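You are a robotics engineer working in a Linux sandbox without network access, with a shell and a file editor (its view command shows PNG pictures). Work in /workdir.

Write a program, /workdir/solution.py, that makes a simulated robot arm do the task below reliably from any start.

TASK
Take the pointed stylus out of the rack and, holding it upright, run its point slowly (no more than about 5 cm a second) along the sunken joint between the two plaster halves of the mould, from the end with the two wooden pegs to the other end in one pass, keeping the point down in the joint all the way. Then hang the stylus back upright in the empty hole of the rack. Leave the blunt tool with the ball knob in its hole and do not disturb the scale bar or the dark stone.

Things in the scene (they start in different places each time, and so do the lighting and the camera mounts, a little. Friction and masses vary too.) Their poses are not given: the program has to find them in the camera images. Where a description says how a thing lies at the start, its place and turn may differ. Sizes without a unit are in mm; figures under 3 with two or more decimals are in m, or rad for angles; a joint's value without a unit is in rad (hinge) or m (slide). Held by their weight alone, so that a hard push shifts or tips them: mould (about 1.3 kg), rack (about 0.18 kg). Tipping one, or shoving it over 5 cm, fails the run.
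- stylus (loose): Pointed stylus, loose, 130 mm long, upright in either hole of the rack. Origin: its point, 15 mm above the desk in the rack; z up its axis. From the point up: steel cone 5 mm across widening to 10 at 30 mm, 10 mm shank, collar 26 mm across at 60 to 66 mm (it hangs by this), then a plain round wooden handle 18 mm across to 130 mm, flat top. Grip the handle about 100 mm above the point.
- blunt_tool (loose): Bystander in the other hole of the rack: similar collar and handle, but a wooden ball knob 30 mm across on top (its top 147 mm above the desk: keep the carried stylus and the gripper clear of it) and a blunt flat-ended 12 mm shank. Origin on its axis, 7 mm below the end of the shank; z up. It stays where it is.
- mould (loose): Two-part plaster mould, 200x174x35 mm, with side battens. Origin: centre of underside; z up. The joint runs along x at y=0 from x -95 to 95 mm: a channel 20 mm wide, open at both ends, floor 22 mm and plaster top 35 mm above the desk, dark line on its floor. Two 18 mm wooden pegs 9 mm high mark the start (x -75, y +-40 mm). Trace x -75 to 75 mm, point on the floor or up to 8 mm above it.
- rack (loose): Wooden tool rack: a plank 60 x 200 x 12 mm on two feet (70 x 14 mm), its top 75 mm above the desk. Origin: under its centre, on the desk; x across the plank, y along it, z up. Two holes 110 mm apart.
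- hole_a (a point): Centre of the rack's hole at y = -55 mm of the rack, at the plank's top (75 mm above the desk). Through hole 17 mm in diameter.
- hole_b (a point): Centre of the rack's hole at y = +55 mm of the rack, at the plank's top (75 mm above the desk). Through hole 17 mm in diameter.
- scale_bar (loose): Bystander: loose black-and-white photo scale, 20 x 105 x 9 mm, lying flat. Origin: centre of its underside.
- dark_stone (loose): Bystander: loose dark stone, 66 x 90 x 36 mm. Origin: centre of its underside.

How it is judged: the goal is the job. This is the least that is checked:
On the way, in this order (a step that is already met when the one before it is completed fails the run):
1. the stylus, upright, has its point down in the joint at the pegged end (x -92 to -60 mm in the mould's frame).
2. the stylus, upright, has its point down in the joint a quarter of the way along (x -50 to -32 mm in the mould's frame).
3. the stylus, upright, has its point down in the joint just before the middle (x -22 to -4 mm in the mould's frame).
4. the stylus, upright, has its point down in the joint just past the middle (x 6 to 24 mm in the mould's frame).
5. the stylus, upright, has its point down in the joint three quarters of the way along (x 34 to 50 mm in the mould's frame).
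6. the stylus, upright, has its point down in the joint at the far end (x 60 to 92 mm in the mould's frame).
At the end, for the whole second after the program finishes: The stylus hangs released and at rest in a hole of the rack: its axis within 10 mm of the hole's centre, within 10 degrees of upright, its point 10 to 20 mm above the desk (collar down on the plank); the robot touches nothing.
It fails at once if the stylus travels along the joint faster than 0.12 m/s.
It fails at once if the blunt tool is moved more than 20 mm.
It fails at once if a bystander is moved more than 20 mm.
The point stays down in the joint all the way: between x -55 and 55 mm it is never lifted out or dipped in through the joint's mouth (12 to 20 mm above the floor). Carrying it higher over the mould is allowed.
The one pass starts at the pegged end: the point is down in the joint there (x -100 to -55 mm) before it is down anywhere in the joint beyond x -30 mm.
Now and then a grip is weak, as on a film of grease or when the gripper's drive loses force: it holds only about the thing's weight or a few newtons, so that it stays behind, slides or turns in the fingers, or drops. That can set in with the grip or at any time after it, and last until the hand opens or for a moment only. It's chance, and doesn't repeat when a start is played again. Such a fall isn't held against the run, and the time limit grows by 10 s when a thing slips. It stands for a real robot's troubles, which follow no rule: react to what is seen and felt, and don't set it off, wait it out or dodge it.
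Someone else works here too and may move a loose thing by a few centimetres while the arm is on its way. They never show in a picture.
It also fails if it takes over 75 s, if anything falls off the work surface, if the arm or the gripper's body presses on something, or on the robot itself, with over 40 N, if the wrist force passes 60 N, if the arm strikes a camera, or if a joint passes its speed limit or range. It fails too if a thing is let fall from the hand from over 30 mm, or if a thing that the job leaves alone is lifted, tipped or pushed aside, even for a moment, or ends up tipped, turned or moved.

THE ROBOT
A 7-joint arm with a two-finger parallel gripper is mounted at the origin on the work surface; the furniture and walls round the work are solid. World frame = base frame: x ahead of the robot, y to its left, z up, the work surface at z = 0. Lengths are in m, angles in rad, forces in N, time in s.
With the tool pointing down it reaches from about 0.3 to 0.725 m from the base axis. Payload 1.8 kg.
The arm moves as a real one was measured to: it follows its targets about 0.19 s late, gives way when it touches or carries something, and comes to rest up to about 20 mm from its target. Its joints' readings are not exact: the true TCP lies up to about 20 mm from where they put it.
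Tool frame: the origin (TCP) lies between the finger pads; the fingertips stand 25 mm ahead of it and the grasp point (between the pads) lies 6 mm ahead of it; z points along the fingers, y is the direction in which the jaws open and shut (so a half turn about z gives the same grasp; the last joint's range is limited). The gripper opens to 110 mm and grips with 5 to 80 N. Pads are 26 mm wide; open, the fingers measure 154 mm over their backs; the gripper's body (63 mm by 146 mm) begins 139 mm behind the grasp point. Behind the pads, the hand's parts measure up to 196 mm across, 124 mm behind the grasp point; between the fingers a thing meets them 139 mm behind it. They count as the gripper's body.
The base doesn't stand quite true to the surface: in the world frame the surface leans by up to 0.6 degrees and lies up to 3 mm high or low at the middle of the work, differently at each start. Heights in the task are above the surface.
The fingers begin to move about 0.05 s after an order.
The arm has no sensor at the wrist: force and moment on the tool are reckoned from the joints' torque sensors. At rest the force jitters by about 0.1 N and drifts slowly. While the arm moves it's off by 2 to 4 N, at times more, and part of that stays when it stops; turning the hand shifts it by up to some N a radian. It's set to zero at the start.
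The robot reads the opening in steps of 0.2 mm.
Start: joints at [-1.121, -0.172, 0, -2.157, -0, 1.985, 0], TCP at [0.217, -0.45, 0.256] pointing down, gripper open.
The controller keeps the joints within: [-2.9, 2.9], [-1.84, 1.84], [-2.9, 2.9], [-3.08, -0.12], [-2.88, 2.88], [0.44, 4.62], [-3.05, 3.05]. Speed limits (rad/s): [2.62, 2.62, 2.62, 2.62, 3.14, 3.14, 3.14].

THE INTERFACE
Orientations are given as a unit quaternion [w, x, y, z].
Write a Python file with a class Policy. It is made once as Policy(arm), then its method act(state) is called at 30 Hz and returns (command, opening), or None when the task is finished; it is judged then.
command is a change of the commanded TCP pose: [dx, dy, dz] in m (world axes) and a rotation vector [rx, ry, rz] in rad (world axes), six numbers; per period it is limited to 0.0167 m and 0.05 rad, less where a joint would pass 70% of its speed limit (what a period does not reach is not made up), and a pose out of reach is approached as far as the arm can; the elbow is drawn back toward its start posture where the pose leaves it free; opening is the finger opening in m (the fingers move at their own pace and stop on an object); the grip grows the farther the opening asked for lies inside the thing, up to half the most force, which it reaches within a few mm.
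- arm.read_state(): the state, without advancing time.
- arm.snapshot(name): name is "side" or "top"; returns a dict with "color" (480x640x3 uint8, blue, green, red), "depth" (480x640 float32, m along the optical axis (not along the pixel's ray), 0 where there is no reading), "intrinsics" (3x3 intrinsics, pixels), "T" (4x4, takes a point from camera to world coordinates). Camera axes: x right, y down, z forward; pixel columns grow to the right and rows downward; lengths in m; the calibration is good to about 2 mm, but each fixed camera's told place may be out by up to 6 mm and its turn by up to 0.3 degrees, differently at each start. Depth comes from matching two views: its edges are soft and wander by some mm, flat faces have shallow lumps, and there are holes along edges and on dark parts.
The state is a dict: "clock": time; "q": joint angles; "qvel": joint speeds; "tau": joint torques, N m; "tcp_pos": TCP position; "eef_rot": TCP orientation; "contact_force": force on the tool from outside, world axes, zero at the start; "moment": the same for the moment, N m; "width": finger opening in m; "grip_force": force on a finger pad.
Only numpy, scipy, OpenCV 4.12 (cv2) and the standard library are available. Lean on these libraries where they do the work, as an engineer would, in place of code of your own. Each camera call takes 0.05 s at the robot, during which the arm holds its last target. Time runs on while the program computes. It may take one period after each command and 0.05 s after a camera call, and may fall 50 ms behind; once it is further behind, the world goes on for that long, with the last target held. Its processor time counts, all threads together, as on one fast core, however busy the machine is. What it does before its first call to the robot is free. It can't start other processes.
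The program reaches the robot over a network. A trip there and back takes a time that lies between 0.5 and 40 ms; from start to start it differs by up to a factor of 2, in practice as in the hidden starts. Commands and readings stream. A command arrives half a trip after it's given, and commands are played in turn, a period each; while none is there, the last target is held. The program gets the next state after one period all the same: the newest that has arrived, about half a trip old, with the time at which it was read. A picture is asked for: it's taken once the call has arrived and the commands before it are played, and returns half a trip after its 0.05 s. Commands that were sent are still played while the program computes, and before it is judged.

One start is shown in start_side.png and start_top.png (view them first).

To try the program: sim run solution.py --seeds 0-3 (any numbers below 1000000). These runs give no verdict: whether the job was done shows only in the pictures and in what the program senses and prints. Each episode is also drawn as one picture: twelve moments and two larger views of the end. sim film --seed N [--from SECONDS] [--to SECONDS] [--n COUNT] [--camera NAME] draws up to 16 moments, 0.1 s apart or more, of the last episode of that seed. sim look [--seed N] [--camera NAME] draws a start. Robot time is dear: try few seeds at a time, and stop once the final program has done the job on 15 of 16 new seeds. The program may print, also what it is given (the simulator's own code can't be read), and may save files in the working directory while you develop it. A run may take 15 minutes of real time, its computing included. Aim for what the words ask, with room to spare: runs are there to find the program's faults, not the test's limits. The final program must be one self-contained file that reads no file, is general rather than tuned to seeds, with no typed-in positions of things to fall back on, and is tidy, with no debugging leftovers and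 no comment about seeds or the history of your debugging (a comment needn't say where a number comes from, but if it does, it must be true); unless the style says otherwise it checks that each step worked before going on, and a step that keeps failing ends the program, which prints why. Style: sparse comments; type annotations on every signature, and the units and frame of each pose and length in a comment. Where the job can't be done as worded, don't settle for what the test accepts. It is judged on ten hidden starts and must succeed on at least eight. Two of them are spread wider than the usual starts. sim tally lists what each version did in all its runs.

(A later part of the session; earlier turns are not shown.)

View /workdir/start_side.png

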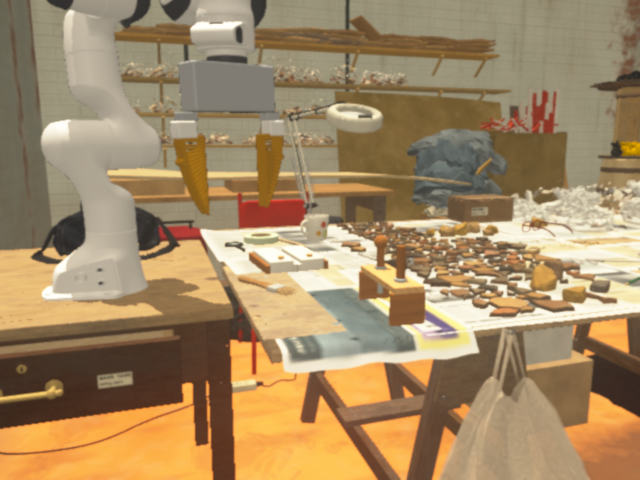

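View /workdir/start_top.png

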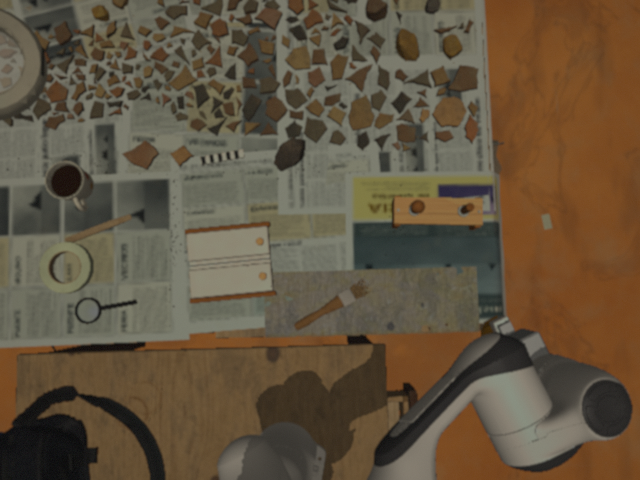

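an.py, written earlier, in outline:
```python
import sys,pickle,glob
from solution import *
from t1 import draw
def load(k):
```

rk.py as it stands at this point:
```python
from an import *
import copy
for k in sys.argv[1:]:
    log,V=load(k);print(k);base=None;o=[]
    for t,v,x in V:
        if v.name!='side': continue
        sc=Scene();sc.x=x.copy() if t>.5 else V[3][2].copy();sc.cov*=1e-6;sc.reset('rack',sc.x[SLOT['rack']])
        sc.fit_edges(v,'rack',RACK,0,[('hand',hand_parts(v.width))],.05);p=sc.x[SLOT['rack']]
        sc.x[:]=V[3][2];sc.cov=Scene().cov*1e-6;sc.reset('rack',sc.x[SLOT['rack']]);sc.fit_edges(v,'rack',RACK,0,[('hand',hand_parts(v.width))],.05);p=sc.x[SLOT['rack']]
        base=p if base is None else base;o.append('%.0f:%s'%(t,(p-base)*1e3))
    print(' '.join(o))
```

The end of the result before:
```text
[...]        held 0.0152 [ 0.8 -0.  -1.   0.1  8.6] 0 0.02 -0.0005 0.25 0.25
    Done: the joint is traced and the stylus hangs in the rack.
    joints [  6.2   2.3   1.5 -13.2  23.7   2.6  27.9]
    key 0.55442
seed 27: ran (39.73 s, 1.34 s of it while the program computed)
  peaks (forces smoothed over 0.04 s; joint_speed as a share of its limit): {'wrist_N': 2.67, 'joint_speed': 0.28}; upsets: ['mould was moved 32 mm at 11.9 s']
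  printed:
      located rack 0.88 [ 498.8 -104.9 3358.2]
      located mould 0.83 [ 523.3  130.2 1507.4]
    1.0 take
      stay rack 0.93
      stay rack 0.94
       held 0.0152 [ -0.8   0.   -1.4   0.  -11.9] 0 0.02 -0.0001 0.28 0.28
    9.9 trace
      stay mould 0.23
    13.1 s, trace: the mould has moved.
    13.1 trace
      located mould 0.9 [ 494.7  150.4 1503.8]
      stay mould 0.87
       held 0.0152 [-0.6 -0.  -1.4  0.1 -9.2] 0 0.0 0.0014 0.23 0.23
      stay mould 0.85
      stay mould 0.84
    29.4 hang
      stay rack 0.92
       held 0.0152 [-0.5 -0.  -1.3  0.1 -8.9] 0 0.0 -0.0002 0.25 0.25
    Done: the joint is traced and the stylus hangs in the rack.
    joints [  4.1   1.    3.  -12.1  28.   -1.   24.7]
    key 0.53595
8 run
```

```bash
cd /workdir; python3 an.py 0.72348; python3 - <<'E'
from an import *
log,V=load('0.72348');I=[];sc=Scene()
for t,v,x in V:
    if v.name=='side' and 3<t<18:
        sc.x=x;I.append(np.vstack([draw(sc,v,[('stylus',STYLUS)],(320,640),7),draw(sc,v,[('hand',hand_parts(v.width))],(320,500),4)]))
cv2.imwrite('b.png',np.hstack(I))
E
python3 rk.py 0.72348 0.82331
```

View /workdir/b.png

```text
0.72348
0:[0. 0. 0.] 1:[-0.  -0.   0.6] 3:[0.1 0.3 0.8] 4:[ 0.  0. -0.] 9:[-1.5  0.3  8.2] 11:[-1.5  0.2  8.2] 14:[-1.6 -0.1  8.4] 17:[-1.5  0.2  8.2] 22:[-1.6 -0.1  8. ] 25:[-1.5  0.2  7.6] 30:[-1.6 -0.1  8.2] 33:[-1.5  0.2  8.1] 38:[ 0.2 -3.   7.9] 41:[ 0.3 -2.9  5.9] 46:[ 0.3 -3.   8.6] 49:[ 0.4 -2.9  7.2]
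0.82331
0:[0. 0. 0.] 1:[-0.1 -0.1  0.4] 4:[-0.1  0.2 -0.7] 6:[ 0.5  1.  -3. ] 11:[-1.   1.  -9.7] 15:[-1.3  0.6 -9.9] 16:[ -1.4   0.3 -10.1] 18:[-1.3  0.3 -9.9] 29:[-1.   1.1 -9.5] 35:[ -1.2   0.7 -10.5]
```

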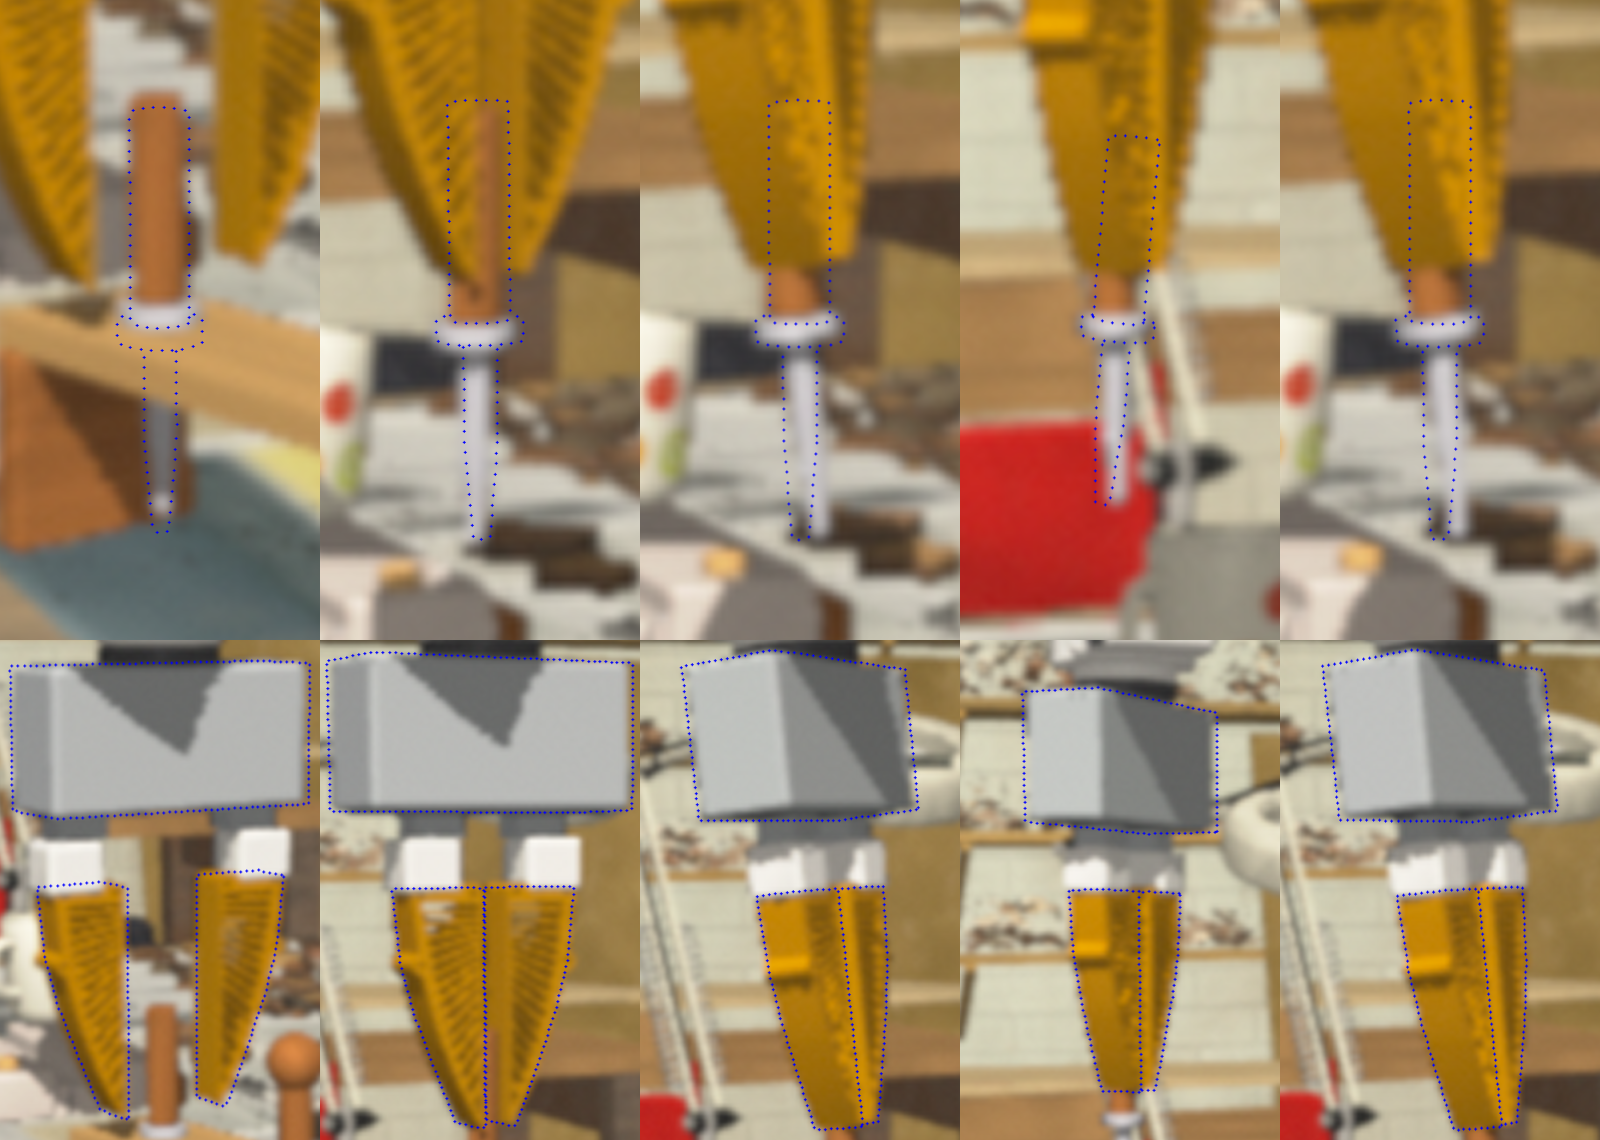

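```bash
cd /workdir; cat > t7.py <<'E'
from an import *
import os
S=[]
for k in sorted(os.listdir('runs')):
    if k in('0.72819','0.46219','0.45996','0.82430'): continue
    log,V=load(k);x0=None;B=[]
    for i,(t,v,x) in enumerate(V):
        sc=Scene();sc.x[:len(x)]=x
        if v.name=='side' and V[i-1][1].name=='top' and (i<2 or np.linalg.norm(sc.where('hand',v.q)[:2,3]-sc.where('mould')[:2,3])>.2): B=B+[v]
        if v.name=='side' and v.width<.03:
            if x0 is None: x0=sc.x[SLOT['stylus']].copy()
            sc.x[SLOT['stylus']]=x0
            if .075<sc.where('stylus',v.q)[2,3]<.15 and V[i-1][1].name!='top': S.append((k,t,sc,v,B))
print(len(S))
sl=np.arange(-.018,.047,.0015);tn=np.arange(-.3,.31,.02)
D=[]
for k,t,sc,v,B in S:
    points,n=outline(v,sc.relative(v,'stylus'),STEEL);w=1+3*n[:,1]**2;P=[]
    for a in tn:
        x=sc.x.copy();x[SLOT['stylus'][4]]+=a
        P.append(v.project(apply(sc.relative(v,'hand')@sc.held(x),points+patch([0],[0],-sl)[:,None])))
    P=np.array(P);f={}
    def ch(p,c):
        I=v.sample(p);d=np.min([np.linalg.norm(I-b.sample(p),axis=-1) for b in B],0);return d/(d+c)
    def grey(p):
        I=v.sample(p);d=np.linalg.norm(I-I.mean(-1,keepdims=True),axis=-1);return 20/(d+20)
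    A=lambda z:np.average(z,2,w)
    f['c12']=A(ch(P-n,12)-ch(P+2*n,12));f['c25']=A(ch(P-n,25)-ch(P+1.5*n,25));f['c50']=A(ch(P-n,50)-ch(P+1.5*n,50))
    f['g']=A(grey(P-n)-grey(P+1.3*n))
    f['cg']=A(ch(P-n,20)*grey(P-n)-ch(P+1.5*n,20)*grey(P+1.5*n))
    c=v.contrast(P,n);f['e']=A(c/(c+25))
    D.append(f)
near=(abs(tn)<.05)[:,None]&(abs(sl)<.0031);far=(abs(tn)>.11)[:,None]|(abs(sl)>.0055)
for W in ({'c12':1},{'c25':1},{'c50':1},{'g':1},{'cg':1},{'e':1},{'c25':1,'g':.5},{'c25':1,'g':1},{'c25':1,'cg':1},{'c25':1,'g':.5,'e':.5},{'cg':1,'e':.5}):
    r=[]
    for f in D:
        s=sum(f[k]*a for k,a in W.items());i,j=np.unravel_index(s.argmax(),s.shape);r.append((tn[i]*1e3,sl[j]*1e3,s.max()*100,100*s[far].max()/s[near].max(),100*s.max()/s[near].max()))
    r=np.array(r);print(W,'mean',r.mean(0),'sd',r.std(0)[:2],'min',r.min(0)[:3],'max',r.max(0),S[r[:,3].argmax()][:2])
E
python3 t7.py
```

View /workdir/a.png

```text
67
{'c12': 1} mean [  0.6   0.9  35.5  82.9 103.7] sd [51.2  2.4] min [-180.   -13.5   13. ] max [160.    7.5  48.1 200.  200. ] ('0.84290', 38.6667)
{'c25': 1} mean [  5.1   0.5  31.5  83.1 105.5] sd [52.4  3.5] min [-180.   -18.    12.6] max [180.    6.   43.3 215.2 215.2] ('0.84290', 38.6667)
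{'c50': 1} mean [ 10.7  -0.6  28.1  84.9 107.1] sd [49.5  5.1] min [-120.   -18.    12.8] max [180.    6.   37.7 286.8 286.8] ('0.50900', 37.5917)
{'g': 1} mean [ -2.7   2.6  21.1  75.6 101.1] sd [59.9  4.7] min [-300.    -1.5   14. ] max [ 60.   33.   33.1 141.9 141.9] ('0.85425', 43.225)
{'cg': 1} mean [  7.8   1.7  29.   73.6 101.5] sd [47.2  1.3] min [-160.    -1.5   14.6] max [200.    7.5  42.4 135.2 135.2] ('0.84290', 38.6667)
{'e': 1} mean [  5.4   4.9  58.7  96.2 102. ] sd [114.9  11.4] min [-300.   -12.    45.8] max [300.   42.   70.  121.1 121.1] ('0.66734', 13.0667)
{'c25': 1, 'g': 0.5} mean [  7.8   1.1  41.1  75.3 102.6] sd [46.4  2.5] min [-140.   -16.5   17.6] max [180.    6.   57.4 167.9 167.9] ('0.84290', 38.6667)
{'c25': 1, 'g': 1} mean [  6.9   1.5  51.2  72.1 101.3] sd [42.8  1.2] min [-140.    -1.5   22.4] max [160.    6.   71.5 140.9 140.9] ('0.84290', 38.6667)
{'c25': 1, 'cg': 1} mean [  6.    1.4  60.   76.9 102.9] sd [48.4  1.7] min [-140.    -1.5   26.2] max [180.    9.   81.2 176.3 176.3] ('0.84290', 38.6667)
{'c25': 1, 'g': 0.5, 'e': 0.5} mean [  1.8   1.   69.4  79.  100.5] sd [47.   1.9] min [-220.   -10.5   38.5] max [160.    4.5  86.5 115.1 115.1] ('0.84290', 38.6667)
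{'cg': 1, 'e': 0.5} mean [  7.2   1.4  57.3  79.9 100.1] sd [35.7  1.1] min [-60.   -1.5  36. ] max [160.    3.   74.3 101.3 102.1] ('0.84290', 38.6667)
```

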